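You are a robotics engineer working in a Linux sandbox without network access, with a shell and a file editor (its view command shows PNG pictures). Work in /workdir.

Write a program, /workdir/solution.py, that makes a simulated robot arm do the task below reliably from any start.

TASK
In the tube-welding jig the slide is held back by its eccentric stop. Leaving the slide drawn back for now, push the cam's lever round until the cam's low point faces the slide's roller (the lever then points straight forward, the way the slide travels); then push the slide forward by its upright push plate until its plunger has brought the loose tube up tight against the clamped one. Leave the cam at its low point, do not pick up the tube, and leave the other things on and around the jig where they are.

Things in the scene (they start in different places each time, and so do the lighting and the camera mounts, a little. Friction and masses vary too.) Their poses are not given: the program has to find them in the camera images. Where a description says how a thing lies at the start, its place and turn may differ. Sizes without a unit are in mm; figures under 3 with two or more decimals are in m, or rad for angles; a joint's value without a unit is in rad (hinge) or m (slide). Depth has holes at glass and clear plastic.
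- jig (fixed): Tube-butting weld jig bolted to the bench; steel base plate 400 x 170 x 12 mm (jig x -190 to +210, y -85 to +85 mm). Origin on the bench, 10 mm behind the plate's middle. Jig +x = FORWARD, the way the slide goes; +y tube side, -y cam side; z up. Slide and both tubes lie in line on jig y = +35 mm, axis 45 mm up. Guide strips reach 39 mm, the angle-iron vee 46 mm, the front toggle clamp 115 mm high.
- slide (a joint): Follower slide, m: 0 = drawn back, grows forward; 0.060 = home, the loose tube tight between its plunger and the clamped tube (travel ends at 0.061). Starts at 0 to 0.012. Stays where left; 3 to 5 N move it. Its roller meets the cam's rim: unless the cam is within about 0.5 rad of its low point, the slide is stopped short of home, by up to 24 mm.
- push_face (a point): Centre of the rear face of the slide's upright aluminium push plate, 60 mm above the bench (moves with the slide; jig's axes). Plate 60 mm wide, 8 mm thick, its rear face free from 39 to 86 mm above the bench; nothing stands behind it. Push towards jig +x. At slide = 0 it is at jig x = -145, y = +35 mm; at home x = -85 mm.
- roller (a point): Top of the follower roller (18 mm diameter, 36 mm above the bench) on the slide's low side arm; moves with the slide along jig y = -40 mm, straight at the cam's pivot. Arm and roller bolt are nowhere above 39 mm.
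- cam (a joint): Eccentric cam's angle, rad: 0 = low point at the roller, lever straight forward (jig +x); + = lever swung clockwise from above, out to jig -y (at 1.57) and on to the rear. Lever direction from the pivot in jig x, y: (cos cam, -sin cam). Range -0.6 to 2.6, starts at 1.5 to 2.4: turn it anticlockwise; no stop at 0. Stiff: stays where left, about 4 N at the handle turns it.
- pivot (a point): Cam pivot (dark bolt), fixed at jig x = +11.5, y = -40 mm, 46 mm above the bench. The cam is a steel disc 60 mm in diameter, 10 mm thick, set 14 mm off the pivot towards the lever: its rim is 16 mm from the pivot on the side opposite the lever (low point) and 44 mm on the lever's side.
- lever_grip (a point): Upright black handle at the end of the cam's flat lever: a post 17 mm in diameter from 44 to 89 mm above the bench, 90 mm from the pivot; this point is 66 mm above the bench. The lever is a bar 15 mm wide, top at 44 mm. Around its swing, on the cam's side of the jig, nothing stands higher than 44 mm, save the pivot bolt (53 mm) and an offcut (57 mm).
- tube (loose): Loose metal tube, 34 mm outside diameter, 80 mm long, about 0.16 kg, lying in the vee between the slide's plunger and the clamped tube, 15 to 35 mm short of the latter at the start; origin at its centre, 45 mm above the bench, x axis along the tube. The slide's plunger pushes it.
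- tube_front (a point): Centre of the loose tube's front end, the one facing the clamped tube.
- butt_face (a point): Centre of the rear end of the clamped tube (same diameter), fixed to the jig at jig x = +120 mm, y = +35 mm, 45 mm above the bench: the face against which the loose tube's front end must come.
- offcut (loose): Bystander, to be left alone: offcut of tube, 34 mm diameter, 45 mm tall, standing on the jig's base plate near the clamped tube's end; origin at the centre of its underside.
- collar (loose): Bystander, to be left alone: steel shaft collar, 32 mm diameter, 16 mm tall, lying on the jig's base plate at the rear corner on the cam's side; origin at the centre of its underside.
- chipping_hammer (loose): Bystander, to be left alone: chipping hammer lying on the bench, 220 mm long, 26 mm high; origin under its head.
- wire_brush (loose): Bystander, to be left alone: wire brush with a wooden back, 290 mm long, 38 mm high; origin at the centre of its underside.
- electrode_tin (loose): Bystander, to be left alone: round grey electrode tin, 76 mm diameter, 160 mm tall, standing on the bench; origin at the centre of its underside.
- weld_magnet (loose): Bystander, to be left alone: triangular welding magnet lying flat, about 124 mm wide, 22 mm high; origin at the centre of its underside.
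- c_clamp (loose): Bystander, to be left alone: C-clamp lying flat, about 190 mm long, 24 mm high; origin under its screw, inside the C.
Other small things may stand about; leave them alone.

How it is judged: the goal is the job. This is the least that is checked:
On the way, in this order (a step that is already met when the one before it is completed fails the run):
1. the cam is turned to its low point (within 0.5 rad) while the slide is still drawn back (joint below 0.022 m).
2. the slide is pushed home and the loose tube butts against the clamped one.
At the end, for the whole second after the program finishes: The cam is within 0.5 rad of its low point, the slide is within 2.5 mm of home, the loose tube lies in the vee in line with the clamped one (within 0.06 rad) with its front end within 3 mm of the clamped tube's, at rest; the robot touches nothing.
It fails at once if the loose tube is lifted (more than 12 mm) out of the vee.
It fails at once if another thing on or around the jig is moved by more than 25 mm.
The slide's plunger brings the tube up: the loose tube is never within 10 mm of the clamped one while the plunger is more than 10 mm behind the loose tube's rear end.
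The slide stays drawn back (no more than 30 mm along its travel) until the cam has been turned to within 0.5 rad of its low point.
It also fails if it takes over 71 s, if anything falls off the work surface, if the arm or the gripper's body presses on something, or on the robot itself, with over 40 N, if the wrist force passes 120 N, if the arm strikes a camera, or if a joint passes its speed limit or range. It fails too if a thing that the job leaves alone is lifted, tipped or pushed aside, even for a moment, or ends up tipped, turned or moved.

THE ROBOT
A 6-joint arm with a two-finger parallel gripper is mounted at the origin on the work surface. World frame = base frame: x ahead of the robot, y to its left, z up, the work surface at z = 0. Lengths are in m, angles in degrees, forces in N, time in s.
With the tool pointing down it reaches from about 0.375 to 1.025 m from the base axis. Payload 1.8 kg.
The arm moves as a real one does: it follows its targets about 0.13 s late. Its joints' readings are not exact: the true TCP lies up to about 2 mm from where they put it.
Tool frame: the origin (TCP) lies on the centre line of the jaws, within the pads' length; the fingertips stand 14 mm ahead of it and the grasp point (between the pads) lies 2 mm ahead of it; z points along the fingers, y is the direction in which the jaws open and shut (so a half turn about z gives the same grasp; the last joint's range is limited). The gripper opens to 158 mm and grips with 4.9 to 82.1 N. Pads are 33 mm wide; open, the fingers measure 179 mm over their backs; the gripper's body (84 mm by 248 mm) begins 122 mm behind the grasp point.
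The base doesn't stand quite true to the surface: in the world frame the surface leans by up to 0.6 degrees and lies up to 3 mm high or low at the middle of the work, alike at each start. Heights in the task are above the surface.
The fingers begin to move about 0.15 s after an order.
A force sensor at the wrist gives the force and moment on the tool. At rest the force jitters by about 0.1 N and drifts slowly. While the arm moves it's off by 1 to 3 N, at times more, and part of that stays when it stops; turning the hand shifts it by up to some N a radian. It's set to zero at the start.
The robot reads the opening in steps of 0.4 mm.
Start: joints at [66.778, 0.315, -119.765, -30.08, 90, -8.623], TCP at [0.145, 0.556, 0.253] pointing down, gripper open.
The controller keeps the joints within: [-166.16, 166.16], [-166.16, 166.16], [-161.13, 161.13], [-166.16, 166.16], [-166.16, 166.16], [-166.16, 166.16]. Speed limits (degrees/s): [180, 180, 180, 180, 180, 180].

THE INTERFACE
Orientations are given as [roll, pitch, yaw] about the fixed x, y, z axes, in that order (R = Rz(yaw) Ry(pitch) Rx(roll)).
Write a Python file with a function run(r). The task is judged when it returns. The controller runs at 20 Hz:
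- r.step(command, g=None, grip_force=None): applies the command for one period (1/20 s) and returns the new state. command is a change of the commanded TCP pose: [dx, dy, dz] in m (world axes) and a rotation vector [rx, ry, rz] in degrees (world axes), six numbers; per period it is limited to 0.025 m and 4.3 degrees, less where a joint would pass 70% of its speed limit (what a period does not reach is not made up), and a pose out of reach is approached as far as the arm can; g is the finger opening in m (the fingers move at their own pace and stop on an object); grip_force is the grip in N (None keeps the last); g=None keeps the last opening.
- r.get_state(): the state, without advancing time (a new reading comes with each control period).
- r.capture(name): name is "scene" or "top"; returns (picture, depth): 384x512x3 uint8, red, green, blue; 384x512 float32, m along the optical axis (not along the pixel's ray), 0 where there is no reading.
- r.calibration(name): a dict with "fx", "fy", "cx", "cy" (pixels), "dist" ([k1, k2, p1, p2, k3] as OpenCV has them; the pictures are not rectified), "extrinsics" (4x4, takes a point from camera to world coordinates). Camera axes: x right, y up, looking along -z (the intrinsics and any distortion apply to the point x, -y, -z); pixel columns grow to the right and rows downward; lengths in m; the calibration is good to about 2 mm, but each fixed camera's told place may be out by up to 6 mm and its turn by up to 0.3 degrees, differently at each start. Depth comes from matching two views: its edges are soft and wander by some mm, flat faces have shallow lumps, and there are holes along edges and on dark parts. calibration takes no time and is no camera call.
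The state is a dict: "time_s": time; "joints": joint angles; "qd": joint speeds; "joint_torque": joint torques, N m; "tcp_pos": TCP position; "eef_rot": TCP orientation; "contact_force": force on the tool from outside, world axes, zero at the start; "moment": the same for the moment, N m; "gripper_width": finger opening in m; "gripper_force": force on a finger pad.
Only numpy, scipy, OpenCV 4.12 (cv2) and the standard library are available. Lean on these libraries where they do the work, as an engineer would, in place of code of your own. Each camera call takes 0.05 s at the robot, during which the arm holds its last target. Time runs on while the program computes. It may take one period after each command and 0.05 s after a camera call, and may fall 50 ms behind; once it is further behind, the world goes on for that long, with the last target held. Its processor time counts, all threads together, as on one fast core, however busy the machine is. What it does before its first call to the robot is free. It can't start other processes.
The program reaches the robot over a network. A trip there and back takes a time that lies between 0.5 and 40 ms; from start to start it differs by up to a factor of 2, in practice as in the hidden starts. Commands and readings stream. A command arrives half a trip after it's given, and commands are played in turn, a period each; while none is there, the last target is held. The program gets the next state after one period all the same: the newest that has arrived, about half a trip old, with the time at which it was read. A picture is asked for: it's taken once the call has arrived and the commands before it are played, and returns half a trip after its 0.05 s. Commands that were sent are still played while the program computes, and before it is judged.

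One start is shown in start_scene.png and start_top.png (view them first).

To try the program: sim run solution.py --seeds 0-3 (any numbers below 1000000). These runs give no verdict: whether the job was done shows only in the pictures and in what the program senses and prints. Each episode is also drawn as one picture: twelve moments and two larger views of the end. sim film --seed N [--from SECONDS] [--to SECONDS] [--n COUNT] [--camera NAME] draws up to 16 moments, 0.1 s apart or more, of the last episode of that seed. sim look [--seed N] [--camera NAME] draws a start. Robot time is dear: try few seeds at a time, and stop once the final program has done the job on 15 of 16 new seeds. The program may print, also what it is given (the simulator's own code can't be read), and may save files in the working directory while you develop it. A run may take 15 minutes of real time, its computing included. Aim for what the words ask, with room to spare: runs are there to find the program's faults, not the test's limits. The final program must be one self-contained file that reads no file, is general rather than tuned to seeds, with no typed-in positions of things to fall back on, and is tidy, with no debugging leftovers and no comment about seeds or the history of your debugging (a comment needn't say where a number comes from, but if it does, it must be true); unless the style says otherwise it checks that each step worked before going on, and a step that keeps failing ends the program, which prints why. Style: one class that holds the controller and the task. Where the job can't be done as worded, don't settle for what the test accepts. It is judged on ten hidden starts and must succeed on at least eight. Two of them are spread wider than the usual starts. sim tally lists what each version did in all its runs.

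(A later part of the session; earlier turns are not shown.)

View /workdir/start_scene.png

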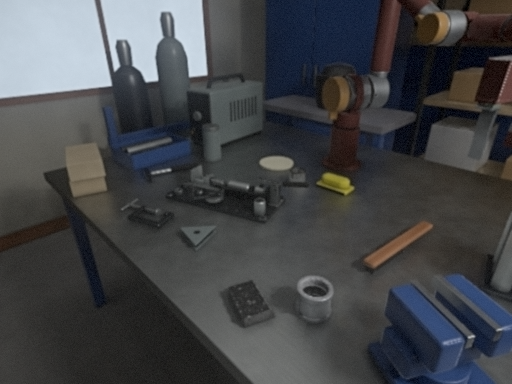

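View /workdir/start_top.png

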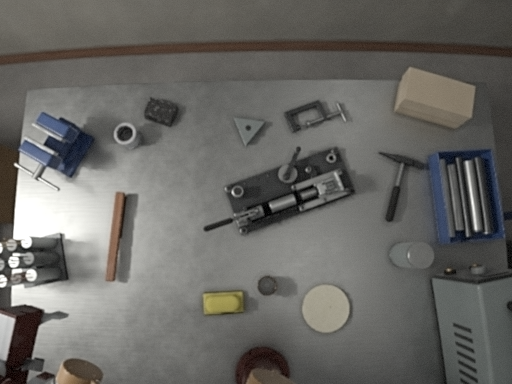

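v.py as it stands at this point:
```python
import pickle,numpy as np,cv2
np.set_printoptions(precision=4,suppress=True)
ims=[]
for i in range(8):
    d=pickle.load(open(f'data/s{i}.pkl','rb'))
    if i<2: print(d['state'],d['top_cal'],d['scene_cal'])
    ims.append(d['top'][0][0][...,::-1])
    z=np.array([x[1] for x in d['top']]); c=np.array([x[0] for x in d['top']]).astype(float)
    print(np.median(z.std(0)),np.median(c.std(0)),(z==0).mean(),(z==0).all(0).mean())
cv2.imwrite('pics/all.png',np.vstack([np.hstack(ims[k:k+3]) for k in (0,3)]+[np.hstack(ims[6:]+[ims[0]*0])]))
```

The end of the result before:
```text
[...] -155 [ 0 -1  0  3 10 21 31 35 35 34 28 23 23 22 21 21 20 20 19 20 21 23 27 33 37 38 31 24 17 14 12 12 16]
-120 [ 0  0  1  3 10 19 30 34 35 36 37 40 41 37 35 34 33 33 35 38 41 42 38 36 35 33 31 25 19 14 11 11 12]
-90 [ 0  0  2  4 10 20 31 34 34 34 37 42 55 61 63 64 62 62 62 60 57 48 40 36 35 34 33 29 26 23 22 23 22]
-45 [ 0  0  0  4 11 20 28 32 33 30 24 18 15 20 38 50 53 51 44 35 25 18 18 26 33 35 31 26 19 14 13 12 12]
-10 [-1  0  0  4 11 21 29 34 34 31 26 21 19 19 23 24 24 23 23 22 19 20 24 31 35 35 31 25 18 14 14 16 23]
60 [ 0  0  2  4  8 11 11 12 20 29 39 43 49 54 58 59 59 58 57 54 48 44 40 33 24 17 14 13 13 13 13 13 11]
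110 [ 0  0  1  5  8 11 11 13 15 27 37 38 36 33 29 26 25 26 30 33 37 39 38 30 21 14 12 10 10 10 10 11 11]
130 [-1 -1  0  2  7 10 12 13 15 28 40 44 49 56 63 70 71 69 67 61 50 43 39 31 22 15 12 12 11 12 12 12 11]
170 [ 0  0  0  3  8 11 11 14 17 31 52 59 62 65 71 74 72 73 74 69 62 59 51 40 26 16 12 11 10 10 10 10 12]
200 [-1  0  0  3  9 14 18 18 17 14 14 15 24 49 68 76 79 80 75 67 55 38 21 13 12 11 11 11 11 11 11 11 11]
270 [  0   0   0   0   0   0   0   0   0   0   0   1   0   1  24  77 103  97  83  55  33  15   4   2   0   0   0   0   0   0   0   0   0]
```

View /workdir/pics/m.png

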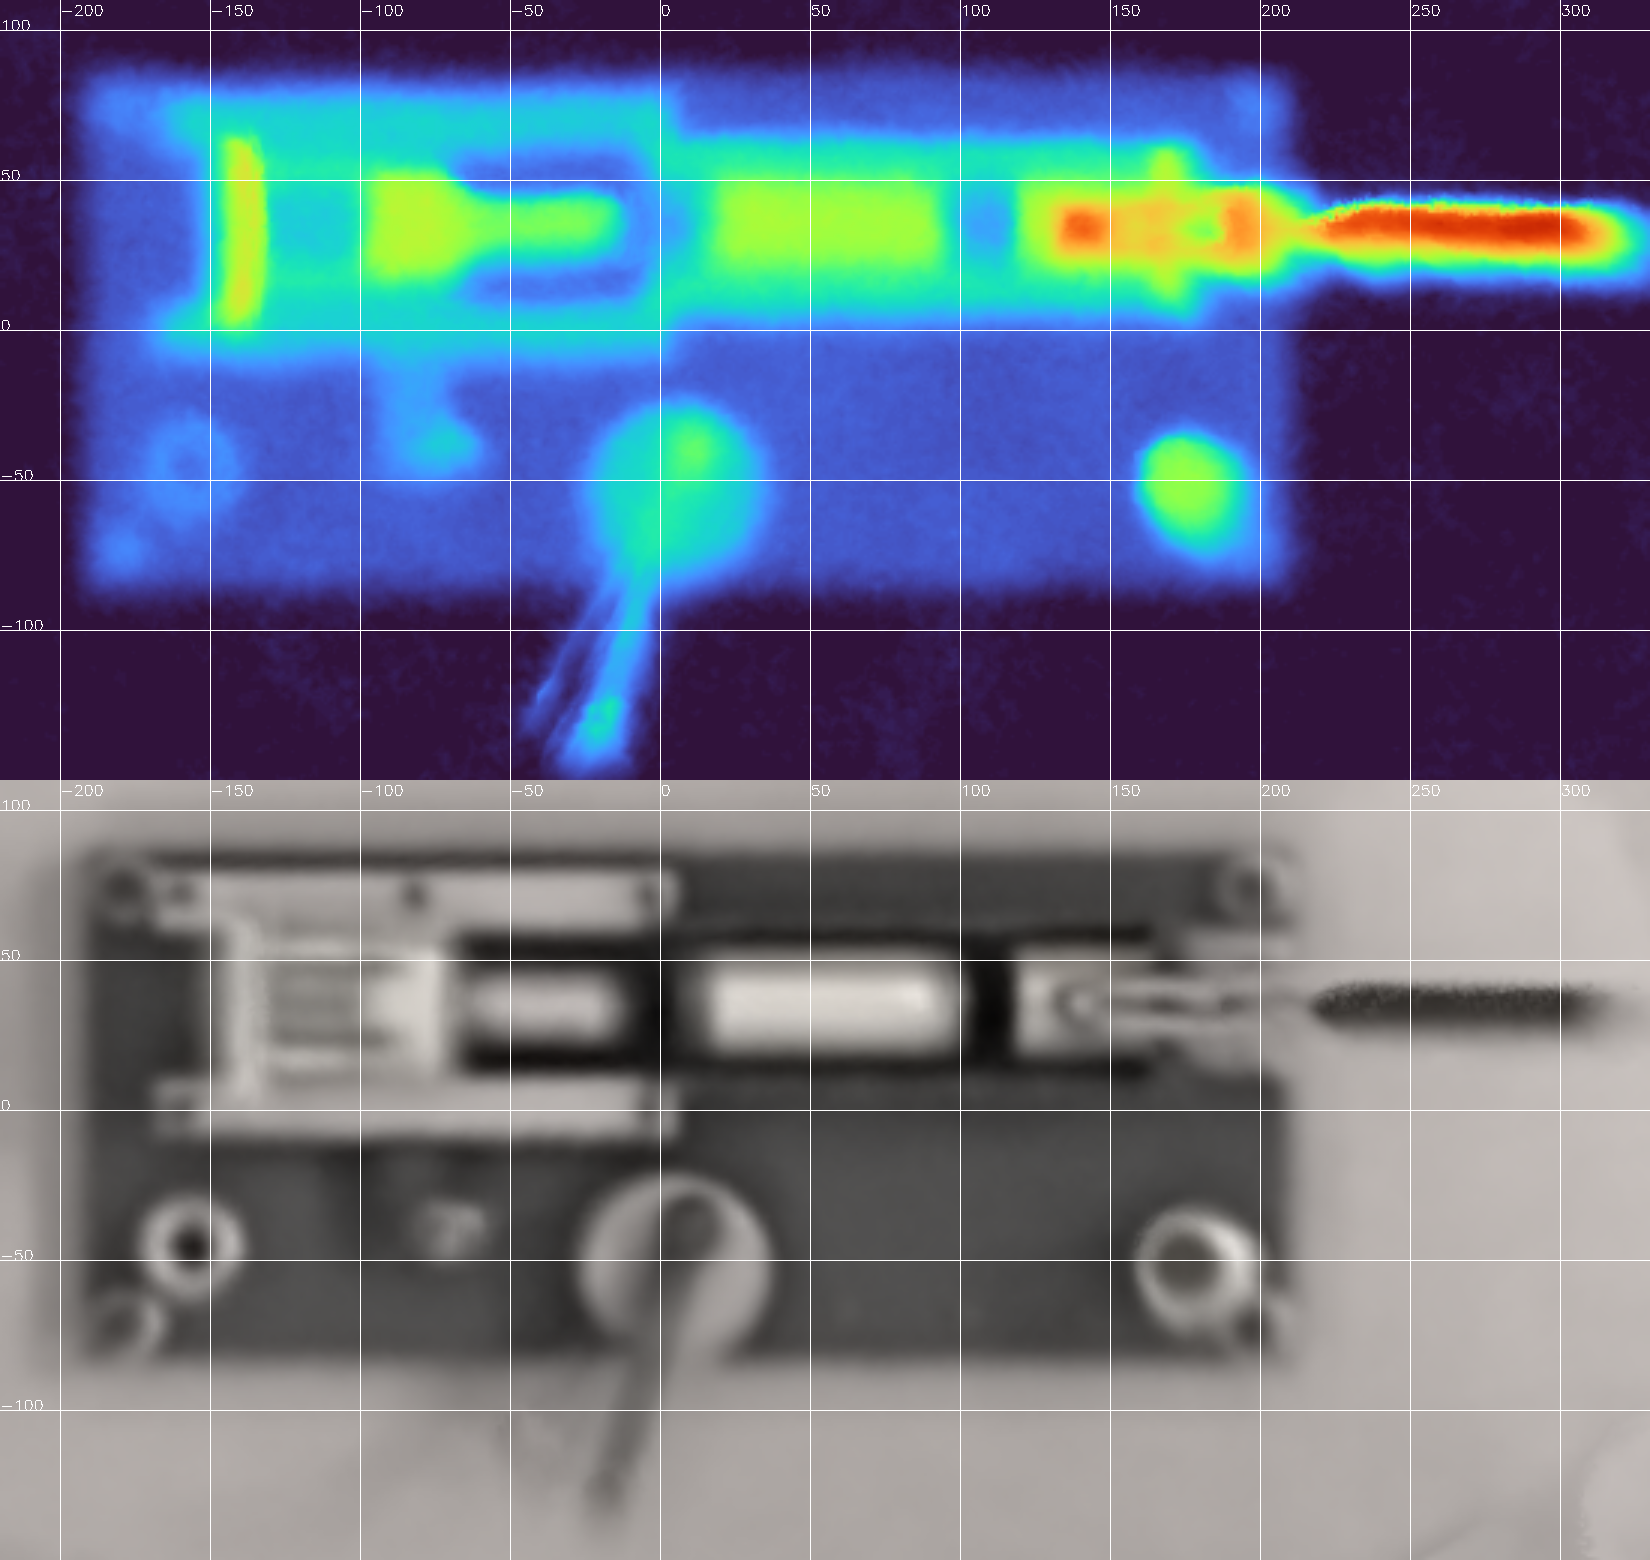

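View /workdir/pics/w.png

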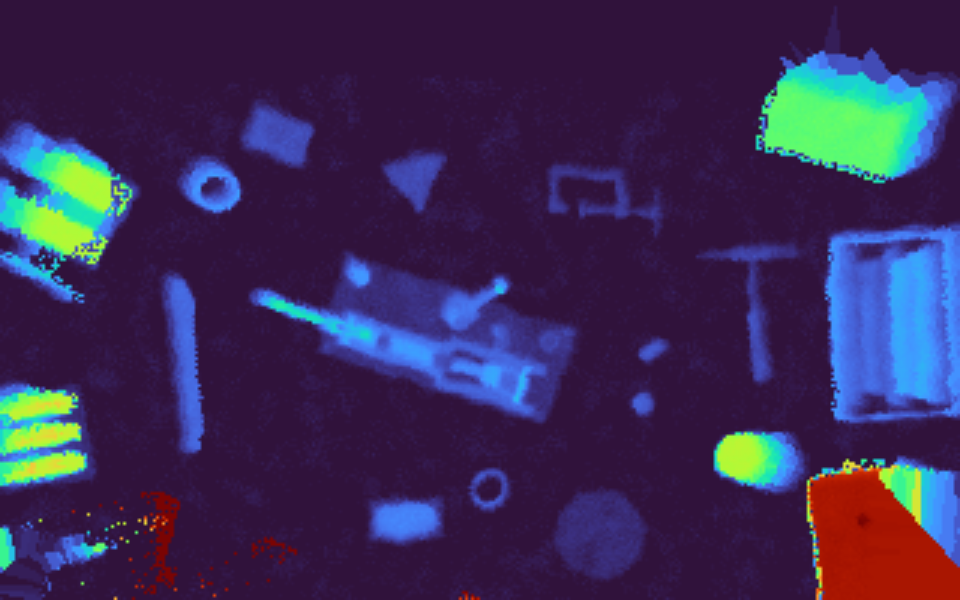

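```bash
cd /workdir; cat > solution.py <<'E'
"""Tube-welding jig: turn the cam to its low point, then push the slide home.

A height model of the jig is fitted to the top camera's depth. Both pushes are made
with the back of the closed fingers, watched by the wrist force and checked by camera.
Units are m, rad, N and s, except where mm are stated.
"""
from collections import namedtuple

import cv2
import numpy as np
from scipy.optimize import least_squares
from scipy.spatial.transform import Rotation
from scipy.special import expit

# Height model in the jig frame, in mm: (x from, x to, y from, y to, top as seen in depth).
FIXED_BOXES = [
    (-190, 210, -85, 85, 12),   # base plate
    (-168, 4, -9, 9, 36),       # guide strips
    (-168, 4, 61, 79, 36),
    (0, 175, 6, 64, 26),        # vee: groove and flanks
    (0, 175, 6, 23, 40),
    (0, 175, 47, 64, 40),
    (120, 180, 20, 50, 60),     # clamped tube
    (162, 177, 8, 62, 62),      # toggle clamp: bracket, arm, handle
    (131, 208, 23, 47, 80),
    (220, 312, 27, 43, 104),
]
SLIDE_BOXES = [                 # at slide = 0
    (-152, -72, 5, 65, 35),     # carriage
    (-146, -136, 5, 65, 80),    # push plate
    (-102, -71, 17, 53, 64),    # plunger block
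    (-75, -20, 24, 46, 55),     # plunger
    (-97, -76, -48, -5, 23),    # side arm
    (-82, -65, -49, -31, 37),   # roller
]
TUBE_BOX = (40, 120, 20, 50, 60)    # butted against the clamped tube
LEVER_BOX = (0, 90, -7.5, 7.5, 44)  # from the pivot, along the lever
EDGE_BLUR_MM = 1.8

PIVOT = np.array([0.0115, -0.040])
LEVER_LENGTH = 0.090
HANDLE_RADIUS = 0.0085
PUSH_FACE = np.array([-0.145, 0.035])
SLIDE_HOME = 0.060

PERIOD = 0.05
TIME_LIMIT = 71.0
FINGERTIP = 0.014               # ahead of the TCP
FINGER_BACK = 0.0105            # from the TCP, jaws closed
Z_CLEAR = 0.105 + FINGERTIP     # TCP heights: just over the handle and push plate
Z_LEVER = 0.061 + FINGERTIP
Z_SLIDE = 0.055 + FINGERTIP
STANDOFF = 0.020                # room left for calibration error when coming down

BUMP_FORCE = 15.0
JAM_FORCE = 25.0
SEAT_FORCE = 16.0
CAM_TOLERANCE = 0.15
SEEN_TOLERANCE = 0.006          # allowance for the camera's reading of slide and tube
DRAWN_BACK = 0.022
MIN_MATCH = 0.7
TRIES = 3
CAM_TRY_TIME = 14.0             # time set aside for one more try
SLIDE_TRY_TIME = 20.0

Reading = namedtuple("Reading", "cam slide gap")


class StepFailed(Exception):
    """A step of the job could not be completed."""


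def turn(angle):
    c, s = np.cos(angle), np.sin(angle)
    return np.array([[c, -s], [s, c]])


def pointing_down(yaw):
    return Rotation.from_euler("xyz", [np.pi, 0.0, yaw])


def to_jig(xy, pose):
    return (xy - pose[:2]) @ turn(pose[2])


def jig_height(xy, cam, slide, gap):
    """Expected height over the bench at jig-frame points, with edges soft as in the depth."""
    x, y = 1000 * xy.T
    along, across = 1000 * ((xy - PIVOT) @ turn(-cam)).T

    def box(u, v, u0, u1, v0, v1, top):
        return np.minimum(np.minimum(u - u0, u1 - u), np.minimum(v - v0, v1 - v)), top

    def disc(centre, radius, top):
        return radius - np.hypot(along - centre, across), top

    parts = [box(x, y, *b) for b in FIXED_BOXES]
    parts += [box(x - 1000 * slide, y, *b) for b in SLIDE_BOXES]
    parts += [box(x + 1000 * gap, y, *TUBE_BOX), box(along, across, *LEVER_BOX),
              disc(14, 30, 36), disc(0, 9, 52), disc(90, 9.5, 89)]  # cam, bolt, handle
    height, uncovered = np.zeros_like(x), np.ones_like(x)
    for inside, top in sorted(parts, key=lambda part: -part[1]):
        near = inside > -6 * EDGE_BLUR_MM
        share = np.minimum(expit(inside[near] / EDGE_BLUR_MM), uncovered[near])
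        height[near] += share * top
        uncovered[near] -= share
    return height / 1000


class JigTask:
    def __init__(self, robot):
        self.robot = robot
        self.state = robot.get_state()
        self.position = self.rotation = None    # commanded TCP pose
        self.park = None                        # position and yaw that leave the view clear
        self.wrist_zero = None                  # yaw less bearing with the last joint centred
        self.pose = None                        # jig x, y, yaw as the camera sees it
        self.offset = np.zeros(2)               # camera-to-arm correction, jig frame

    # ---- Perception ----

    def scan(self, frames=5):
        """World xy and height over the bench of the points the top camera sees."""
        depths = np.array([self.robot.capture("top")[1] for _ in range(frames)])
        count = (depths > 0).sum(axis=0)
        rows, cols = np.nonzero(count >= 2)
        depth = depths.sum(axis=0)[rows, cols] / count[rows, cols]
        cal = self.robot.calibration("top")
        matrix = np.array([[cal["fx"], 0, cal["cx"]], [0, cal["fy"], cal["cy"]], [0, 0, 1]])
        pixels = np.column_stack([cols, rows]).astype(float)[:, None]
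        rays = cv2.undistortPoints(pixels, matrix, np.asarray(cal["dist"]))[:, 0]
        local = np.column_stack([rays[:, 0] * depth, -rays[:, 1] * depth, -depth])
        extrinsics = np.asarray(cal["extrinsics"])
        points = local @ extrinsics[:3, :3].T + extrinsics[:3, 3]
        points = points[(points[:, 2] > -0.04) & (points[:, 2] < 0.2)]

        design = np.column_stack([points[:, :2], np.ones(len(points))])
        height = points[:, 2]
        for band in (0.03, 0.01, 0.005, 0.004):
            bench = np.abs(height) < band
            plane = np.linalg.lstsq(design[bench], points[bench, 2], rcond=None)[0]
            height = points[:, 2] - design @ plane
        return points[:, :2], height

    @staticmethod
    def search(xy, height):
        """Best match score and rough pose of the jig, at any turn, within the arm's reach."""
        cell, half, cap = 0.006, 40, 0.06
        edges = np.arange(0.0, 1.2, cell), np.arange(-0.8, 0.8, cell)
        total = np.histogram2d(*xy.T, edges, weights=np.clip(height, 0, cap))[0]
        count = np.histogram2d(*xy.T, edges)[0]
        image = (total / np.maximum(count, 1)).astype(np.float32)
        grid = cell * np.mgrid[-half:half + 1, -half:half + 1].reshape(2, -1).T
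        matches = []
        for yaw in np.radians(np.arange(-180, 180, 4)):
            template = np.minimum(jig_height(grid @ turn(yaw), 1.95, 0.006, 0.025), cap)
            template = template.reshape(2 * half + 1, -1).astype(np.float32)
            scores = cv2.matchTemplate(image, template, cv2.TM_CCOEFF_NORMED)
            _, score, _, (col, row) = cv2.minMaxLoc(scores)
            matches.append((score, edges[0][row + half] + cell / 2,
                            edges[1][col + half] + cell / 2, yaw))
        score, *pose = max(matches)
        return score, np.array(pose)

    @staticmethod
    def fit(xy, height, pose):
        """Refined jig pose, and the cam angle, slide travel and gap between the tubes."""
        x, y = to_jig(xy, pose).T
        near = (x > -0.21) & (x < 0.32) & (y > -0.15) & (y < 0.105)
        xy, height = xy[near], height[near]
        noise = 0.008

        def misfit(q):
            return jig_height(to_jig(xy, q[:3]), *q[3:]) - height

        q = np.r_[pose, 0.0, 0.0, 0.0]
        for index, values in ((3, np.arange(-0.6, 2.65, 0.08)),
                              (4, np.arange(0.0, 0.062, 0.005)),
                              (5, np.arange(0.0, 0.042, 0.005))):
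            trials = np.tile(q, (len(values), 1))
            trials[:, index] = values
            q = min(trials, key=lambda trial: np.abs(misfit(trial)).sum())
        q = least_squares(misfit, q, loss="soft_l1", f_scale=noise, ftol=1e-4, max_nfev=15,
                          x_scale=[1, 1, 5, 10, 1, 1]).x
        return q[:3], Reading(*q[3:])

    def locate(self):
        for _ in range(TRIES):
            xy, height = self.scan()
            score, pose = self.search(xy, height)
            if score >= MIN_MATCH:
                self.pose, reading = self.fit(xy, height, pose)
                self.report("start", reading)
                return reading
        raise StepFailed(f"the jig was not found (best match {score:.2f})")

    def inspect(self, label):
        """Take the arm out of the view and read the jig again."""
        self.rise()
        self.swing(*self.park)
        _, reading = self.fit(*self.scan(), self.pose)
        self.report(label, reading)
        return reading

    def report(self, label, reading):
        print(f"{self.state['time_s']:.1f} s, {label}: cam {reading.cam:.3f} rad, "
              f"slide {1000 * reading.slide:.1f} mm, tube gap {1000 * reading.gap:.1f} mm")

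    # ---- Motion ----

    def command(self, position, rotation):
        """One period towards a pose, with the fingers closed."""
        twist = (rotation * self.rotation.inv()).as_rotvec(degrees=True)
        self.state = self.robot.step(np.r_[position - self.position, twist], 0.0, 40.0)
        self.position, self.rotation = position, rotation

    def hold(self, duration):
        """Stand still; returns the force at the end."""
        for _ in range(round(duration / PERIOD)):
            self.command(self.position, self.rotation)
        return np.array(self.state["contact_force"])

    def sync(self):
        """Reckon further commands from where the arm really stands."""
        self.position = np.array(self.state["tcp_pos"])
        self.rotation = Rotation.from_euler("xyz", self.state["eef_rot"], degrees=True)

    def follow(self, path, duration, stop=None, ramp=0.3):
        """Run along path(0..1) with soft ends; False if stop(force) cut the move short."""
        speed = np.convolve(np.ones(max(1, round(duration / PERIOD))),
                            np.hanning(round(ramp / PERIOD) + 2)[1:-1])
        for share in np.cumsum(speed) / speed.sum():
            self.command(*path(share))
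            if stop and stop(np.asarray(self.state["contact_force"])):
                return False
        return True

    def line(self, target, speed, stop=None, ramp=0.3):
        start, rotation = self.position, self.rotation
        return self.follow(lambda s: (start + s * (target - start), rotation),
                           np.linalg.norm(target - start) / speed, stop, ramp)

    def rise(self):
        self.line(np.r_[self.position[:2], self.park[0][2]], 0.25, ramp=0.5)

    def swing(self, target, yaw):
        """Travel round the base, which keeps the tool within reach all the way."""
        def polar(p, heading):
            return np.array([np.hypot(p[0], p[1]), np.arctan2(p[1], p[0]), p[2], heading])

        def path(share):
            radius, bearing, z, heading = start + share * change
            return np.r_[turn(bearing) @ [radius, 0.0], z], pointing_down(heading)

        yaw_now = self.nearest_yaw(self.rotation.as_euler("xyz")[2], self.position, 2 * np.pi)
        start = polar(self.position, yaw_now)
        change = polar(target, yaw) - start
        self.follow(path, np.max(np.abs(change) / [0.3, 0.8, 0.3, 1.1]), ramp=0.6)

    def nearest_yaw(self, yaw, position, period=np.pi):
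        """The equivalent yaw that keeps the last joint nearest the middle of its range."""
        neutral = np.arctan2(position[1], position[0]) + self.wrist_zero
        return yaw + period * np.round((neutral - yaw) / period)

    def come_down(self, target, yaw):
        """Lower the fingers to the start of a push; returns the force reading when free."""
        self.swing(np.r_[target[:2], self.park[0][2]], yaw)
        above = np.r_[target[:2], Z_CLEAR]
        self.line(above, 0.2, ramp=0.5)
        self.hold(0.4)
        self.sync()
        self.command(self.position, pointing_down(yaw))
        self.line(above, 0.05)
        free = self.hold(0.2)
        if not self.line(target, 0.04, lambda f: np.linalg.norm(f - free) > BUMP_FORCE):
            raise StepFailed("the fingers met something on the way down")
        return self.hold(0.3)

    # ---- The job ----

    def to_world(self, xy, z):
        return np.r_[self.pose[:2] + turn(self.pose[2]) @ (xy + self.offset), z]

    def time_left(self):
        return TIME_LIMIT - self.state["time_s"]

    def push_lever(self, cam):
        """Sweep the handle to cam = 0, a finger's back square to its path; False if jammed."""
        side = np.sign(cam)
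        beside_handle = np.array([LEVER_LENGTH, -side * (HANDLE_RADIUS + FINGER_BACK)])

        def place(angle):
            return self.to_world(PIVOT + turn(-angle) @ beside_handle, Z_LEVER)

        def path(share):
            angle = first * (1 - share)
            return place(angle), pointing_down(last_yaw - angle)

        # On the tubes' side of the lever there is less room to come down in.
        first = cam + (STANDOFF if side > 0 else -STANDOFF / 2) / LEVER_LENGTH
        last_yaw = self.nearest_yaw(self.pose[2] - first / 2, place(first / 2)) + first / 2
        free = self.come_down(place(first), last_yaw - first)
        swept = self.follow(path, abs(first) / 0.45,
                            lambda f: np.linalg.norm(f - free) > JAM_FORCE, ramp=0.6)
        if swept:
            self.hold(0.4)
        lever_yaw = self.pose[2] + self.rotation.as_euler("xyz")[2] - last_yaw
        self.line(self.position + np.r_[turn(lever_yaw) @ [0.0, -side * 0.010], 0.0], 0.04)
        return swept

    def push_slide(self, slide):
        """Push the plate until the force builds up; True if that happened about at home."""
        def place(travel):
            return self.to_world(PUSH_FACE + [travel - FINGER_BACK, 0.0], Z_SLIDE)

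        def seated(force):
            return (free - force) @ forward > SEAT_FORCE or np.linalg.norm(free - force) > JAM_FORCE

        forward = np.r_[turn(self.pose[2])[:, 0], 0.0]
        start = place(slide - STANDOFF)
        free = self.come_down(start, self.nearest_yaw(self.pose[2] + np.pi / 2, start))
        tight = (self.line(place(SLIDE_HOME - 0.015), 0.025, seated)
                 and not self.line(place(SLIDE_HOME + 0.020), 0.007, seated))
        self.hold(0.2)
        self.line(self.position - 0.012 * forward, 0.04)
        return tight

    def turn_cam(self, reading):
        for _ in range(TRIES):
            swept = self.push_lever(reading.cam)
            reading = self.inspect("lever pushed" if swept else "lever jammed")
            if reading.slide > DRAWN_BACK:
                raise StepFailed("the slide is no longer drawn back")
            if abs(reading.cam) < CAM_TOLERANCE:
                return reading
            if self.time_left() < CAM_TRY_TIME + SLIDE_TRY_TIME:
                break
            # A small miss after a full sweep shows how far camera and arm disagree sideways.
            if swept and abs(reading.cam) * LEVER_LENGTH < 1.5 * STANDOFF:
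                self.offset[1] += LEVER_LENGTH * np.sin(reading.cam)
        raise StepFailed(f"the cam stays {reading.cam:.2f} rad from its low point")

    def close_slide(self, reading):
        for _ in range(TRIES):
            tight = self.push_slide(reading.slide)
            reading = self.inspect("slide pushed tight" if tight else "no stop felt at home")
            if abs(reading.cam) > 2 * CAM_TOLERANCE:
                raise StepFailed("the cam has left its low point")
            if tight and max(SLIDE_HOME - reading.slide, reading.gap) < SEEN_TOLERANCE:
                return
            if self.time_left() < SLIDE_TRY_TIME:
                break
        raise StepFailed("the slide does not come home with the tube tight")

    def run(self):
        self.sync()
        self.hold(0.5)
        self.sync()
        yaw = self.rotation.as_euler("xyz")[2]
        self.park = self.position, yaw
        self.wrist_zero = (yaw + np.radians(self.state["joints"][5])
                           - np.arctan2(self.position[1], self.position[0]))
        try:
            self.close_slide(self.turn_cam(self.locate()))
            print("Done: the cam is at its low point and the tube is tight.")
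        except StepFailed as reason:
            print(f"Stopped: {reason}.")
            self.rise()
        self.hold(0.2)


def run(r):
    JigTask(r).run()
E
cat > off.py <<'E'
import pickle,time,numpy as np,solution as S
class R:
    def __init__(s,d): s.d=d;s.i=0
    def get_state(s): return s.d['state']
    def capture(s,n): s.i+=1;return s.d[n][s.i%4]
    def calibration(s,n): return s.d[n+'_cal']
for i in range(8):
    t=S.JigTask(R(pickle.load(open(f'data/s{i}.pkl','rb'))));t0=time.process_time();xy,h=t.scan();t1=time.process_time();s,p=t.search(xy,h);t2=time.process_time();q,r=t.fit(xy,h,p)
    print(round(s,2),q.round(4),np.round(r,4),np.round([t1-t0,t2-t1,time.process_time()-t2],2))
E
OMP_NUM_THREADS=1 python3 off.py
cat > tail.txt <<'E'

import pickle
class Spy:
    def __init__(s,r): s.r=r;s.log=[];s.pics=[];s.t=None
    def get_state(s): return s.r.get_state()
    def calibration(s,n): return s.r.calibration(n)
    def capture(s,n):
        o=s.r.capture(n);s.pics.append(o);return o
    def step(s,*a):
        st=s.r.step(*a);s.log.append((st,s.t.position));return st
def run(r):
    s=Spy(r);s.t=JigTask(s);s.t.run()
    k=int(abs(r.calibration('top')['extrinsics'][0][3])*1e7);print(k,s.t.pose)
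    pickle.dump((s.log,s.pics,s.t.pose,r.calibration('top')),open(f'data/l{k}.pkl','wb'))
E
cat solution.py tail.txt > dev.py
```

```text
0.91 [0.5287 0.0432 1.2534] [2.2734 0.0088 0.0191] [0.11 0.28 0.34]
0.94 [0.5303 0.0256 1.9628] [1.9022e+00 1.8000e-03 1.9100e-02] [0.1  0.27 0.26]
0.91 [ 0.578  -0.0861  1.3049] [2.121  0.0057 0.0313] [0.07 0.25 0.3 ]
0.94 [0.5009 0.0018 1.6862] [ 1.8727e+00 -2.0000e-04  2.7400e-02] [0.07 0.2  0.29]
0.94 [ 0.5336 -0.0846  1.2985] [1.8449 0.0058 0.0173] [0.08 0.25 0.32]
0.92 [ 0.4962 -0.0713  1.4579] [ 1.8695 -0.0021  0.027 ] [0.05 0.2  0.28]
0.91 [0.4792 0.0274 1.5331] [2.0368 0.0083 0.0193] [0.07 0.26 0.35]
0.9 [0.5851 0.1191 1.4148] [2.2177 0.0028 0.034 ] [0.08 0.26 0.31]
```

```bash
cd /workdir; sim run dev.py --seeds 0-1; ls pics data
```

```text
seed 0: ran (36.65 s, 0.94 s of it while the program computed)
  peaks (forces smoothed over 0.04 s; joint_speed as a share of its limit): {'wrist_N': 25.4, 'joint_speed': 0.3}
  printed:
    0.5 s, start: cam 2.276 rad, slide 8.7 mm, tube gap 20.4 mm
    18.0 s, lever pushed: cam 0.141 rad, slide 7.1 mm, tube gap 22.2 mm
    34.6 s, slide pushed tight: cam 0.144 rad, slide 57.7 mm, tube gap -0.1 mm
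    Done: the cam is at its low point and the tube is tight.
    4174553 [0.52899111 0.04365916 1.25435615]
seed 1: ran (33.98 s, 0.98 s of it while the program computed)
  peaks (forces smoothed over 0.04 s; joint_speed as a share of its limit): {'wrist_N': 26.01, 'joint_speed': 0.4}
  printed:
    0.5 s, start: cam 1.886 rad, slide 1.7 mm, tube gap 19.6 mm
    16.6 s, lever pushed: cam -0.004 rad, slide 1.3 mm, tube gap 19.9 mm
    32.1 s, slide pushed tight: cam 0.004 rad, slide 58.2 mm, tube gap 1.6 mm
    Done: the cam is at its low point and the tube is tight.
    3992286 [0.53045746 0.02489167 1.96226986]
seed 0 drawn, picture: /workdir/pics/film_10_0.png
seed 1 drawn, picture: /workdir/pics/film_10_1.png
2 run
data:
l3992286.pkl
l4174553.pkl
s0.pkl
s1.pkl
s2.pkl
s3.pkl
s4.pkl
s5.pkl
s6.pkl
s7.pkl

pics:
all.png
film_10_0.png
film_10_1.png
h.png
look_1.png
m.png
part_0_3.png
w.png
```

View /workdir/pics/film_10_0.png

```bash
cd /workdir; cat > lg.py <<'E'
import pickle,sys,numpy as np,solution as S
np.set_printoptions(precision=1,suppress=True,linewidth=200)
log,pics,pose,cal=pickle.load(open(f'data/l{sys.argv[1]}.pkl','rb'))
for k,(s,c) in enumerate(log):
    if s['tcp_pos'][2]<.125 and k%int(sys.argv[2])==0:
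        p=s['tcp_pos'];f=s['contact_force']
        print(f"{s['time_s']:.2f}",np.r_[S.to_jig(p[:2],pose),p[2]]*1e3,np.r_[S.to_jig(c[:2],pose),c[2]]*1e3,'F',np.r_[f[:2]@S.turn(pose[2]),f[2]],s['eef_rot'],round(s['moment'][2],3),round(s['gripper_width']*1e3,1),int(s['joints'][5]))
E
python3 lg.py 4174553 3
```

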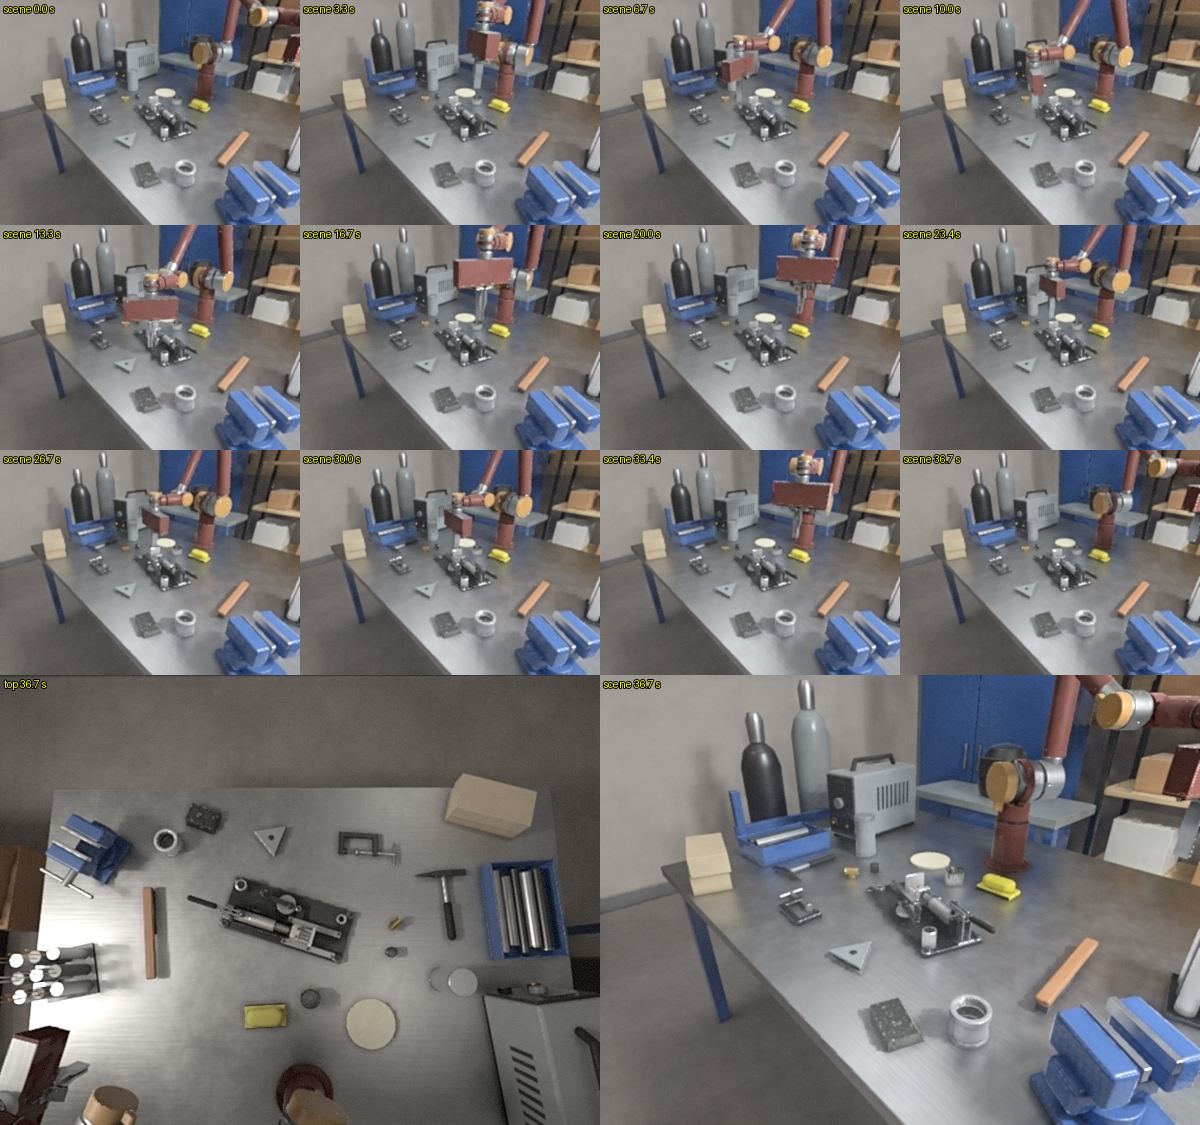

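```text
6.02 [-69.2 -78.9 123.3] [-70.8 -78.9 120.6] F [-1.  -0.5 -1.4] [179.8   0.  -71.3] -0.01 0.4 58
6.17 [-71.9 -78.6 119.3] [-71.9 -78.8 119. ] F [-1.9 -0.3 -1.3] [179.9   0.  -71.3] -0.004 0.4 58
6.32 [-71.9 -78.7 118.9] [-71.9 -78.8 119. ] F [-1.6 -0.5 -1. ] [180.    0.  -71.3] -0.016 0.4 57
6.47 [-71.9 -78.6 118.8] [-71.9 -78.8 118.4] F [-1.5 -0.4 -1.1] [180.   -0.  -71.3] 0.001 0.4 57
6.62 [-71.9 -78.9 116.8] [-71.9 -78.8 114. ] F [-1.4 -0.5 -0.8] [-180.    -0.   -71.3] -0.017 0.4 57
6.77 [-72.  -78.3 110.7] [-71.9 -78.8 108. ] F [-1.7 -0.5 -1.4] [180.    0.  -71.3] 0.001 0.4 57
6.92 [-72.  -78.3 104.6] [-71.9 -78.8 102. ] F [-1.6 -0.  -0.7] [180.    0.  -71.3] -0.023 0.4 57
7.07 [-71.9 -78.4  98.7] [-71.9 -78.8  96. ] F [-1.6 -0.4 -0.9] [180.    0.  -71.3] -0.024 0.4 57
7.22 [-71.9 -78.5  92.7] [-71.9 -78.8  90. ] F [-1.2 -0.3 -1.2] [180.    0.  -71.3] -0.016 0.4 57
7.37 [-71.9 -78.5  86.8] [-71.9 -78.8  84. ] F [-1.4 -0.7 -1. ] [180.    0.  -71.3] 0.009 0.4 57
7.52 [-71.9 -78.5  80.8] [-71.9 -78.8  78.1] F [-1.4 -0.6 -1.2] [180.    0.  -71.3] -0.013 0.4 57
7.67 [-72.  -78.1  75.6] [-71.9 -78.8  75.1] F [-1.5 -0.2 -1.9] [179.9   0.  -71.3] -0.013 0.4 57
7.82 [-72.  -78.4  74.6] [-71.9 -78.8  75. ] F [-1.2 -0.6 -1.3] [180.    0.  -71.3] -0.013 0.4 57
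7.97 [-71.8 -78.5  74.7] [-71.9 -78.8  75. ] F [-1.5 -0.5 -1.2] [180.    0.  -71.3] -0.013 0.4 57
8.12 [-71.8 -78.5  74.8] [-71.9 -78.9  75. ] F [-1.4 -0.5 -1.1] [-180.     0.   -71.3] -0.018 0.4 57
8.27 [-71.8 -78.6  74.7] [-71.3 -80.1  75. ] F [-1.4 -0.8 -0.8] [-180.     0.   -70.9] -0.023 0.4 57
8.42 [-71.7 -78.7  72.8] [-69.4 -83.7  75. ] F [-1.5  0.6 -1.7] [179.9   0.1 -69.3] -0.014 0.4 55
8.57 [-71.1 -86.8  75. ] [-66.5 -88.8  75. ] F [-1.7 -1.3 -1.3] [-179.8   -0.1  -66.4] -0.007 0.4 53
8.72 [-68.8 -91.4  74.4] [-63.  -93.9  75. ] F [-2.1  2.7  2.6] [-179.9   -0.1  -62.7] 0.047 0.4 49
8.87 [-66.  -95.7  73.9] [-59.2 -98.8  75. ] F [-3.4  4.   1.5] [180.   -0.1 -58.9] 0.009 0.4 46
9.02 [ -62.2 -100.4   73.8] [ -55.1 -103.5   75. ] F [-3.5  3.7  2.6] [180.   -0.1 -55. ] 0.021 0.4 42
9.17 [ -58.1 -104.9   73.6] [ -50.6 -107.8   75. ] F [-3.6  3.1  1.5] [179.9  -0.1 -51.2] 0.033 0.4 38
9.32 [ -53.6 -109.    73.5] [ -45.9 -111.9   75. ] F [-3.4  3.2  1.3] [179.9  -0.1 -47.3] 0.04 0.4 35
9.47 [ -49.  -112.9   73.4] [ -40.9 -115.6   75. ] F [-4.1  3.1  2. ] [179.9  -0.1 -43.4] 0.024 0.4 32
9.62 [ -44.2 -116.5   73.3] [ -35.7 -118.9   75. ] F [-3.7  2.2  1.9] [179.9  -0.  -39.6] 0.043 0.4 28
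9.77 [ -39.  -119.7   73.2] [ -30.3 -121.9   75. ] F [-3.9  3.1  1.4] [179.8  -0.  -35.7] 0.012 0.4 25
9.92 [ -33.6 -122.6   73.2] [ -24.7 -124.6   75. ] F [-3.8  3.   0.6] [179.8  -0.  -31.9] 0.042 0.4 21
10.07 [ -28.1 -125.2   73.1] [ -18.9 -126.8   75. ] F [-3.7  2.6  0.5] [179.8  -0.  -28. ] 0.022 0.4 18
10.22 [ -22.4 -127.4   73.1] [ -13.  -128.7   75. ] F [-4.4  3.2  1.1] [179.8  -0.  -24.1] 0.046 0.4 14
10.37 [ -16.6 -129.3   73.1] [  -6.9 -130.1   75. ] F [-5.3  1.8  0.6] [179.8  -0.  -20.3] 0.046 0.4 11
10.52 [ -10.7 -130.7   73.1] [  -0.8 -131.2   75. ] F [-5.2  1.6  1.1] [179.8  -0.  -16.4] 0.023 0.4 8
10.67 [  -4.7 -131.7   73.1] [   5.4 -131.8   75. ] F [-5.3  0.6  1.5] [179.7  -0.  -12.6] 0.051 0.4 4
10.82 [   1.2 -132.4   73.1] [  11.6 -132.    75. ] F [-6.   0.5  0.1] [179.7  -0.   -8.7] 0.024 0.4 1
10.97 [   7.3 -132.7   73.2] [  17.8 -131.8   75. ] F [-4.8 -0.6 -0.8] [179.7  -0.   -4.8] 0.016 0.4 -1
11.12 [  13.4 -132.7   73.2] [  24.  -131.1   75. ] F [-5.6 -1.3 -1.8] [179.7  -0.   -1. ] 0.039 0.4 -5
11.27 [  19.5 -132.2   73.3] [  30.1 -130.1   75. ] F [-4.7 -2.6 -2.3] [179.7  -0.1   2.9] 0.021 0.4 -8
11.42 [  25.6 -131.3   73.4] [  36.1 -128.6   75. ] F [-4.9 -4.5 -5. ] [179.7  -0.1   6.7] -0.016 0.4 -11
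11.57 [  31.8 -130.    73.5] [  42.1 -126.8   75. ] F [-3.5 -4.8 -4.7] [179.7  -0.1  10.6] -0.01 0.4 -15
11.72 [  37.9 -128.2   73.7] [  47.8 -124.5   75. ] F [-3.8 -5.6 -4.2] [179.7  -0.1  14.5] 0.002 0.4 -18
11.87 [  43.9 -125.9   73.8] [  53.5 -121.9   75. ] F [-3.1 -5.4 -4.8] [179.7  -0.1  18.3] -0.021 0.4 -21
12.02 [  49.7 -123.5   73.8] [  58.9 -118.8   75. ] F [-3.  -5.6 -4.8] [179.7  -0.1  22.2] -0.016 0.4 -25
12.17 [  55.  -121.1   73.8] [  64.1 -115.5   75. ] F [-3.7 -3.6 -2.9] [179.7  -0.1  26.1] 0.011 0.4 -28
12.32 [  59.8 -118.6   73.7] [  69.1 -111.7   75. ] F [-4.8 -1.8  0.4] [179.6   0.   30. ] 0.047 0.4 -31
12.47 [  65.2 -115.2   73.2] [  73.8 -107.7   75. ] F [-2.8 -2.7  3. ] [179.7   0.1  33.8] 0.014 0.4 -35
12.62 [  70.6 -111.1   73.3] [  78.2 -103.3   75. ] F [-1.4 -4.8  2.3] [179.8   0.   37.7] -0.007 0.4 -38
12.77 [  75.7 -106.7   73.3] [ 82.3 -98.7  75. ] F [-0.6 -5.6  0.7] [179.8  -0.   41.6] -0.018 0.4 -41
12.92 [  80.4 -101.9   73.4] [ 86.1 -93.8  75. ] F [ 0.6 -6.8 -0.8] [179.8  -0.1  45.5] -0.026 0.4 -45
13.07 [ 84.8 -96.8  73.5] [ 89.6 -88.6  75. ] F [ 2.7 -7.4 -1.3] [179.9  -0.1  49.4] -0.042 0.4 -48
13.22 [ 88.4 -91.4  73.5] [ 92.7 -83.2  75. ] F [ 2.2 -6.8 -0.7] [179.9  -0.1  53.3] -0.049 0.4 -52
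13.37 [ 92.1 -85.7  73.5] [ 95.4 -77.7  75. ] F [ 3.7 -6.8 -2. ] [179.9  -0.2  57.2] -0.043 0.4 -55
13.52 [ 94.8 -80.   73.6] [ 97.8 -71.9  75. ] F [ 4.1 -5.5 -1.3] [179.9  -0.2  61. ] -0.039 0.4 -59
13.67 [ 97.7 -73.9  73.6] [ 99.7 -66.1  75. ] F [ 4.3 -6.1 -1.6] [179.9  -0.3  64.9] -0.068 0.4 -62
13.82 [ 99.3 -68.3  73.6] [100.9 -61.5  75. ] F [ 3.  -4.7 -0.9] [179.9  -0.3  68.4] -0.036 0.4 -65
13.97 [100.6 -64.7  73.7] [101.4 -59.3  75. ] F [ 4.1 -4.5 -0.3] [179.9  -0.3  70.6] -0.037 0.4 -67
14.12 [101.  -63.4  73.6] [101.5 -59.   75. ] F [ 4.4 -5.  -0.9] [180.   -0.3  71.4] -0.037 0.4 -68
14.27 [101.  -63.3  73.7] [101.5 -59.   75. ] F [ 4.3 -4.9 -0.9] [179.9  -0.3  71.5] -0.034 0.4 -68
14.42 [101.  -63.3  73.7] [101.5 -59.   75. ] F [ 4.6 -5.  -0.9] [179.9  -0.3  71.5] -0.058 0.4 -68
14.57 [101.  -63.3  73.7] [101.5 -59.1  75. ] F [ 4.4 -5.  -0.9] [179.9  -0.3  71.6] -0.041 0.4 -68
14.72 [101.  -63.3  73.7] [101.5 -62.1  75. ] F [ 4.4 -5.  -0.9] [179.9  -0.3  71.6] -0.06 0.4 -68
14.87 [ 99.5 -64.4  73.1] [101.5 -67.4  75. ] F [-1.9 -0.2 -2.1] [180.   -0.   71.7] -0.003 0.4 -68
15.02 [101.2 -68.4  74.7] [101.5 -69.   75. ] F [-1.  -0.5 -1.3] [179.9  -0.1  71.8] -0.006 0.4 -68
15.17 [101.5 -68.1  74.5] [101.5 -69.   78.3] F [-0.1  0.3 -0.9] [-179.9   -0.1   71.9] -0.002 0.4 -68
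15.32 [ 99.9 -64.9  79.6] [101.5 -69.   97.6] F [-0.7  1.1 -4.3] [-179.3    0.2   71.8] -0.008 0.4 -68
15.47 [100.7 -67.3 109.6] [101.5 -69.  133.1] F [-0.4 -0.2 -1.9] [-179.7    0.1   71.8] -0.008 0.4 -68
22.17 [-168.5   35.7  119.8] [-168.4   35.   119. ] F [-0.7 -0.5 -2. ] [180.    0.2 -18.1] -0.011 0.4 -6
22.32 [-168.7   34.3  119.8] [-168.4   35.   119. ] F [-0.7 -0.8 -0.9] [180.   -0.1 -18.1] -0.012 0.4 -6
22.47 [-168.7   34.5  119.4] [-168.4   35.   119. ] F [-0.8 -0.6 -1.2] [180.   -0.1 -18.1] -0.019 0.4 -6
22.62 [-168.8   34.7  119. ] [-168.7   34.6  119.3] F [-0.9 -0.5 -1.1] [180.   -0.  -18.1] -0.018 0.4 -6
22.77 [-169.    34.8  118.9] [-168.6   34.8  119.1] F [-0.9 -0.7 -1. ] [180.   -0.  -18.1] -0.006 0.4 -6
22.92 [-169.    34.8  118.8] [-168.4   35.   119. ] F [-0.8 -0.8 -1. ] [180.    0.  -18.2] -0.019 0.4 -6
23.07 [-168.9   35.4  118.3] [-168.4   35.   119. ] F [-1.  -0.5 -1. ] [180.    0.1 -18.2] -0.01 0.4 -6
23.22 [-168.7   35.4  118.3] [-168.4   35.   118.4] F [-0.9 -0.6 -0.9] [180.    0.1 -18.2] -0.002 0.4 -6
23.37 [-168.6   35.2  116.1] [-168.4   35.   114. ] F [-0.5 -0.9 -0.5] [-180.     0.   -18.2] -0.01 0.4 -6
23.52 [-168.7   35.5  110.3] [-168.4   35.   108. ] F [-0.3 -0.4 -1.3] [-180.     0.1  -18.2] -0.013 0.4 -6
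23.67 [-168.7   35.4  104.3] [-168.4   35.   102. ] F [-1.1  0.2 -1.3] [-180.     0.1  -18.2] -0.003 0.4 -6
23.82 [-168.7   35.3   98.4] [-168.4   35.    96. ] F [-0.8 -1.4 -1.1] [-180.     0.1  -18.2] -0.02 0.4 -6
23.97 [-168.7   35.2   92.5] [-168.4   35.    90. ] F [-1.  -1.1 -1.2] [-180.     0.1  -18.2] 0.0 0.4 -6
24.12 [-168.6   35.1   86.6] [-168.4   35.    84. ] F [-0.5 -0.8 -1.2] [-180.     0.1  -18.2] 0.006 0.4 -6
24.27 [-168.6   35.2   80.5] [-168.4   35.    78. ] F [-0.8 -1.2 -0.8] [-180.     0.1  -18.2] -0.013 0.4 -6
24.42 [-168.6   35.2   74.5] [-168.4   35.    72.1] F [-1.1 -0.8 -0.8] [-180.     0.1  -18.2] -0.018 0.4 -6
24.57 [-168.6   35.5   69.4] [-168.4   35.    69.1] F [-0.7 -0.8 -1.1] [-180.     0.1  -18.2] 0.002 0.4 -6
24.72 [-168.6   35.3   68.4] [-168.4   35.    69. ] F [-1.  -0.4 -1.1] [-180.     0.1  -18.2] -0.008 0.4 -6
24.87 [-168.6   35.1   68.5] [-168.4   35.    69. ] F [-0.9 -0.6 -1.1] [-180.     0.   -18.2] -0.019 0.4 -6
25.02 [-168.6   35.1   68.5] [-168.   35.   69.] F [-0.9 -0.6 -1. ] [-180.     0.   -18.2] -0.02 0.4 -6
25.17 [-168.1   35.1   68.5] [-165.2   35.    69. ] F [-1.4 -0.8 -1.1] [-180.     0.   -18.3] -0.005 0.4 -5
25.32 [-164.3   35.5   68.5] [-161.5   35.    69. ] F [-1.3 -0.7 -0.8] [-180.     0.   -18.3] -0.012 0.4 -5
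25.47 [-159.9   36.2   68. ] [-157.7   35.    69. ] F [-0.7 -1.  -1.2] [-180.     0.1  -18.2] -0.017 0.4 -5
25.62 [-155.8   36.8   67.6] [-153.9   35.    69. ] F [-1.2 -1.  -1.2] [-180.     0.1  -18.2] 0.003 0.4 -4
25.77 [-151.9   37.4   67.3] [-150.1   35.    69. ] F [-0.8 -0.4 -0.9] [-180.     0.2  -18.1] 0.011 0.4 -4
25.92 [-149.5   36.2   68. ] [-146.4   35.    69. ] F [-3.9  0.9 -0.2] [179.8   0.1 -18.2] -0.001 0.4 -3
26.07 [-145.8   36.1   68. ] [-142.6   35.    69. ] F [-4.   2.  -0.5] [179.8   0.1 -18.2] 0.021 0.4 -3
26.22 [-141.8   35.9   68.1] [-138.8   35.    69. ] F [-3.9  2.3 -2.6] [179.9   0.1 -18.2] 0.029 0.4 -2
26.37 [-137.5   35.3   68.4] [-135.   35.   69.] F [-4.5  1.3 -2.4] [179.9   0.  -18.2] 0.028 0.4 -2
26.52 [-133.5   35.3   68.4] [-131.3   35.    69. ] F [-3.6  1.8 -2.3] [180.    0.  -18.1] 0.02 0.4 -1
26.67 [-129.5   35.3   68.4] [-127.5   35.    69. ] F [-3.5  1.8 -1.8] [-180.     0.   -18.1] 0.001 0.4 -1
26.82 [-125.7   35.4   68.4] [-123.7   35.    69. ] F [-4.2  2.5 -1.5] [-180.     0.1  -18.1] 0.024 0.4 0
26.97 [-122.    35.3   68.4] [-119.9   35.    69. ] F [-4.2  2.3 -1.3] [-180.     0.   -18.1] -0.005 0.4 0
27.12 [-118.4   35.4   68.4] [-116.2   35.    69. ] F [-3.9  2.3 -1. ] [180.    0.1 -18.2] 0.006 0.4 0
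27.27 [-114.6   35.4   68.4] [-112.5   35.    69. ] F [-4.4  2.5 -0.5] [180.    0.1 -18.1] 0.023 0.4 0
27.42 [-111.4   35.4   68.4] [-110.6   35.    69. ] F [-4.   2.5 -0.9] [-180.     0.1  -18.1] 0.015 0.4 1
27.57 [-110.5   35.3   68.4] [-110.4   35.    69. ] F [-4.1  2.4 -0.6] [-180.     0.1  -18.1] 0.006 0.4 1
27.72 [-110.2   35.4   68.4] [-109.6   35.    69. ] F [-4.2  2.7 -0.5] [-180.     0.1  -18.2] 0.011 0.4 1
27.87 [-109.3   35.3   68.4] [-108.6   35.    69. ] F [-4.6  2.4 -0.7] [-180.     0.1  -18.2] 0.025 0.4 1
28.02 [-108.1   35.3   68.4] [-107.5   35.    69. ] F [-4.2  2.4 -0.7] [-180.     0.1  -18.2] 0.037 0.4 1
28.17 [-107.    35.3   68.4] [-106.5   35.    69. ] F [-4.   2.3 -0.7] [-180.     0.1  -18.1] 0.022 0.4 1
28.32 [-105.9   35.3   68.4] [-105.4   35.    69. ] F [-4.1  2.7 -0.6] [-180.     0.1  -18.1] 0.018 0.4 1
28.47 [-104.9   35.4   68.4] [-104.4   35.    69. ] F [-4.3  2.6 -0.5] [-180.     0.1  -18.1] 0.017 0.4 1
28.62 [-103.8   35.4   68.4] [-103.3   35.    69. ] F [-4.2  2.6 -0.4] [-180.     0.1  -18.1] 0.015 0.4 2
28.77 [-102.8   35.3   68.4] [-102.3   35.    69. ] F [-4.3  2.4 -0.6] [-180.     0.1  -18.1] 0.013 0.4 2
28.92 [-101.7   35.3   68.4] [-101.2   35.    69. ] F [-4.3  2.4 -0.6] [-180.     0.1  -18.1] 0.014 0.4 2
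29.07 [-100.7   35.3   68.4] [-100.2   35.    69. ] F [-4.3  2.3 -0.4] [-180.     0.1  -18.1] 0.03 0.4 2
29.22 [-99.6  35.3  68.4] [-99.1  35.   69. ] F [-4.5  2.3 -0.5] [-180.     0.1  -18.1] 0.016 0.4 2
29.37 [-99.2  35.3  68.4] [-98.1  35.   69. ] F [-5.8  3.2  0.8] [179.9   0.1 -18.2] 0.025 0.4 2
29.52 [-99.3  35.3  68.4] [-97.  35.  69.] F [-7.7  4.6  2.5] [179.8   0.  -18.2] 0.038 0.4 2
29.67 [-99.3  35.3  68.4] [-96.  35.  69.] F [-9.7  5.6  3.9] [179.6   0.  -18.2] 0.055 0.4 2
29.82 [-99.3  35.3  68.4] [-94.9  35.   69. ] F [-10.9   6.7   5.6] [179.5   0.  -18.2] 0.076 0.4 3
29.97 [-99.3  35.3  68.5] [-93.9  35.   69. ] F [-12.5   7.6   7.2] [179.3   0.  -18.3] 0.104 0.4 3
30.12 [-99.4  35.3  68.5] [-92.8  35.   69. ] F [-14.4   8.6   8.8] [179.1   0.  -18.3] 0.09 0.4 3
30.27 [-99.4  35.3  68.5] [-91.8  35.   69. ] F [-15.7   9.7  10.3] [179.    0.  -18.3] 0.118 0.4 3
30.42 [-99.4  35.3  68.5] [-90.7  35.   69. ] F [-17.4  10.7  11.8] [178.8   0.  -18.3] 0.114 0.4 3
30.57 [-99.5  35.3  68.6] [-90.4  35.   69. ] F [-18.6  11.5  13. ] [178.7  -0.  -18.3] 0.103 0.4 3
30.72 [-99.5  35.3  68.5] [-90.5  35.   69. ] F [-18.5  11.6  13. ] [178.7   0.  -18.3] 0.105 0.4 3
30.87 [-99.5  35.3  68.5] [-93.5  35.   69. ] F [-18.6  11.5  13.1] [178.7  -0.  -18.3] 0.113 0.4 3
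31.02 [-99.4  35.   68.3] [-99.3  35.   69. ] F [-13.    8.4   6.8] [179.1   0.1 -18.1] 0.054 0.4 3
31.17 [-99.3  34.6  68. ] [-102.3   35.    69. ] F [-6.5  4.4 -0.4] [179.7   0.1 -18. ] 0.008 0.4 2
31.32 [-99.3  34.3  68.1] [-102.4   35.    70. ] F [-4.8  2.4 -2.7] [179.9   0.1 -17.9] -0.001 0.4 2
31.47 [-99.2  35.9  71.8] [-102.4   35.    82.3] F [-3.4 -1.3 -4. ] [-180.     0.3  -17.9] -0.035 0.4 2
31.62 [-99.2  39.4  90.8] [-102.4   35.   112.6] F [-2.6  0.  -3.8] [-179.9    0.7  -18. ] -0.021 0.4 2
```

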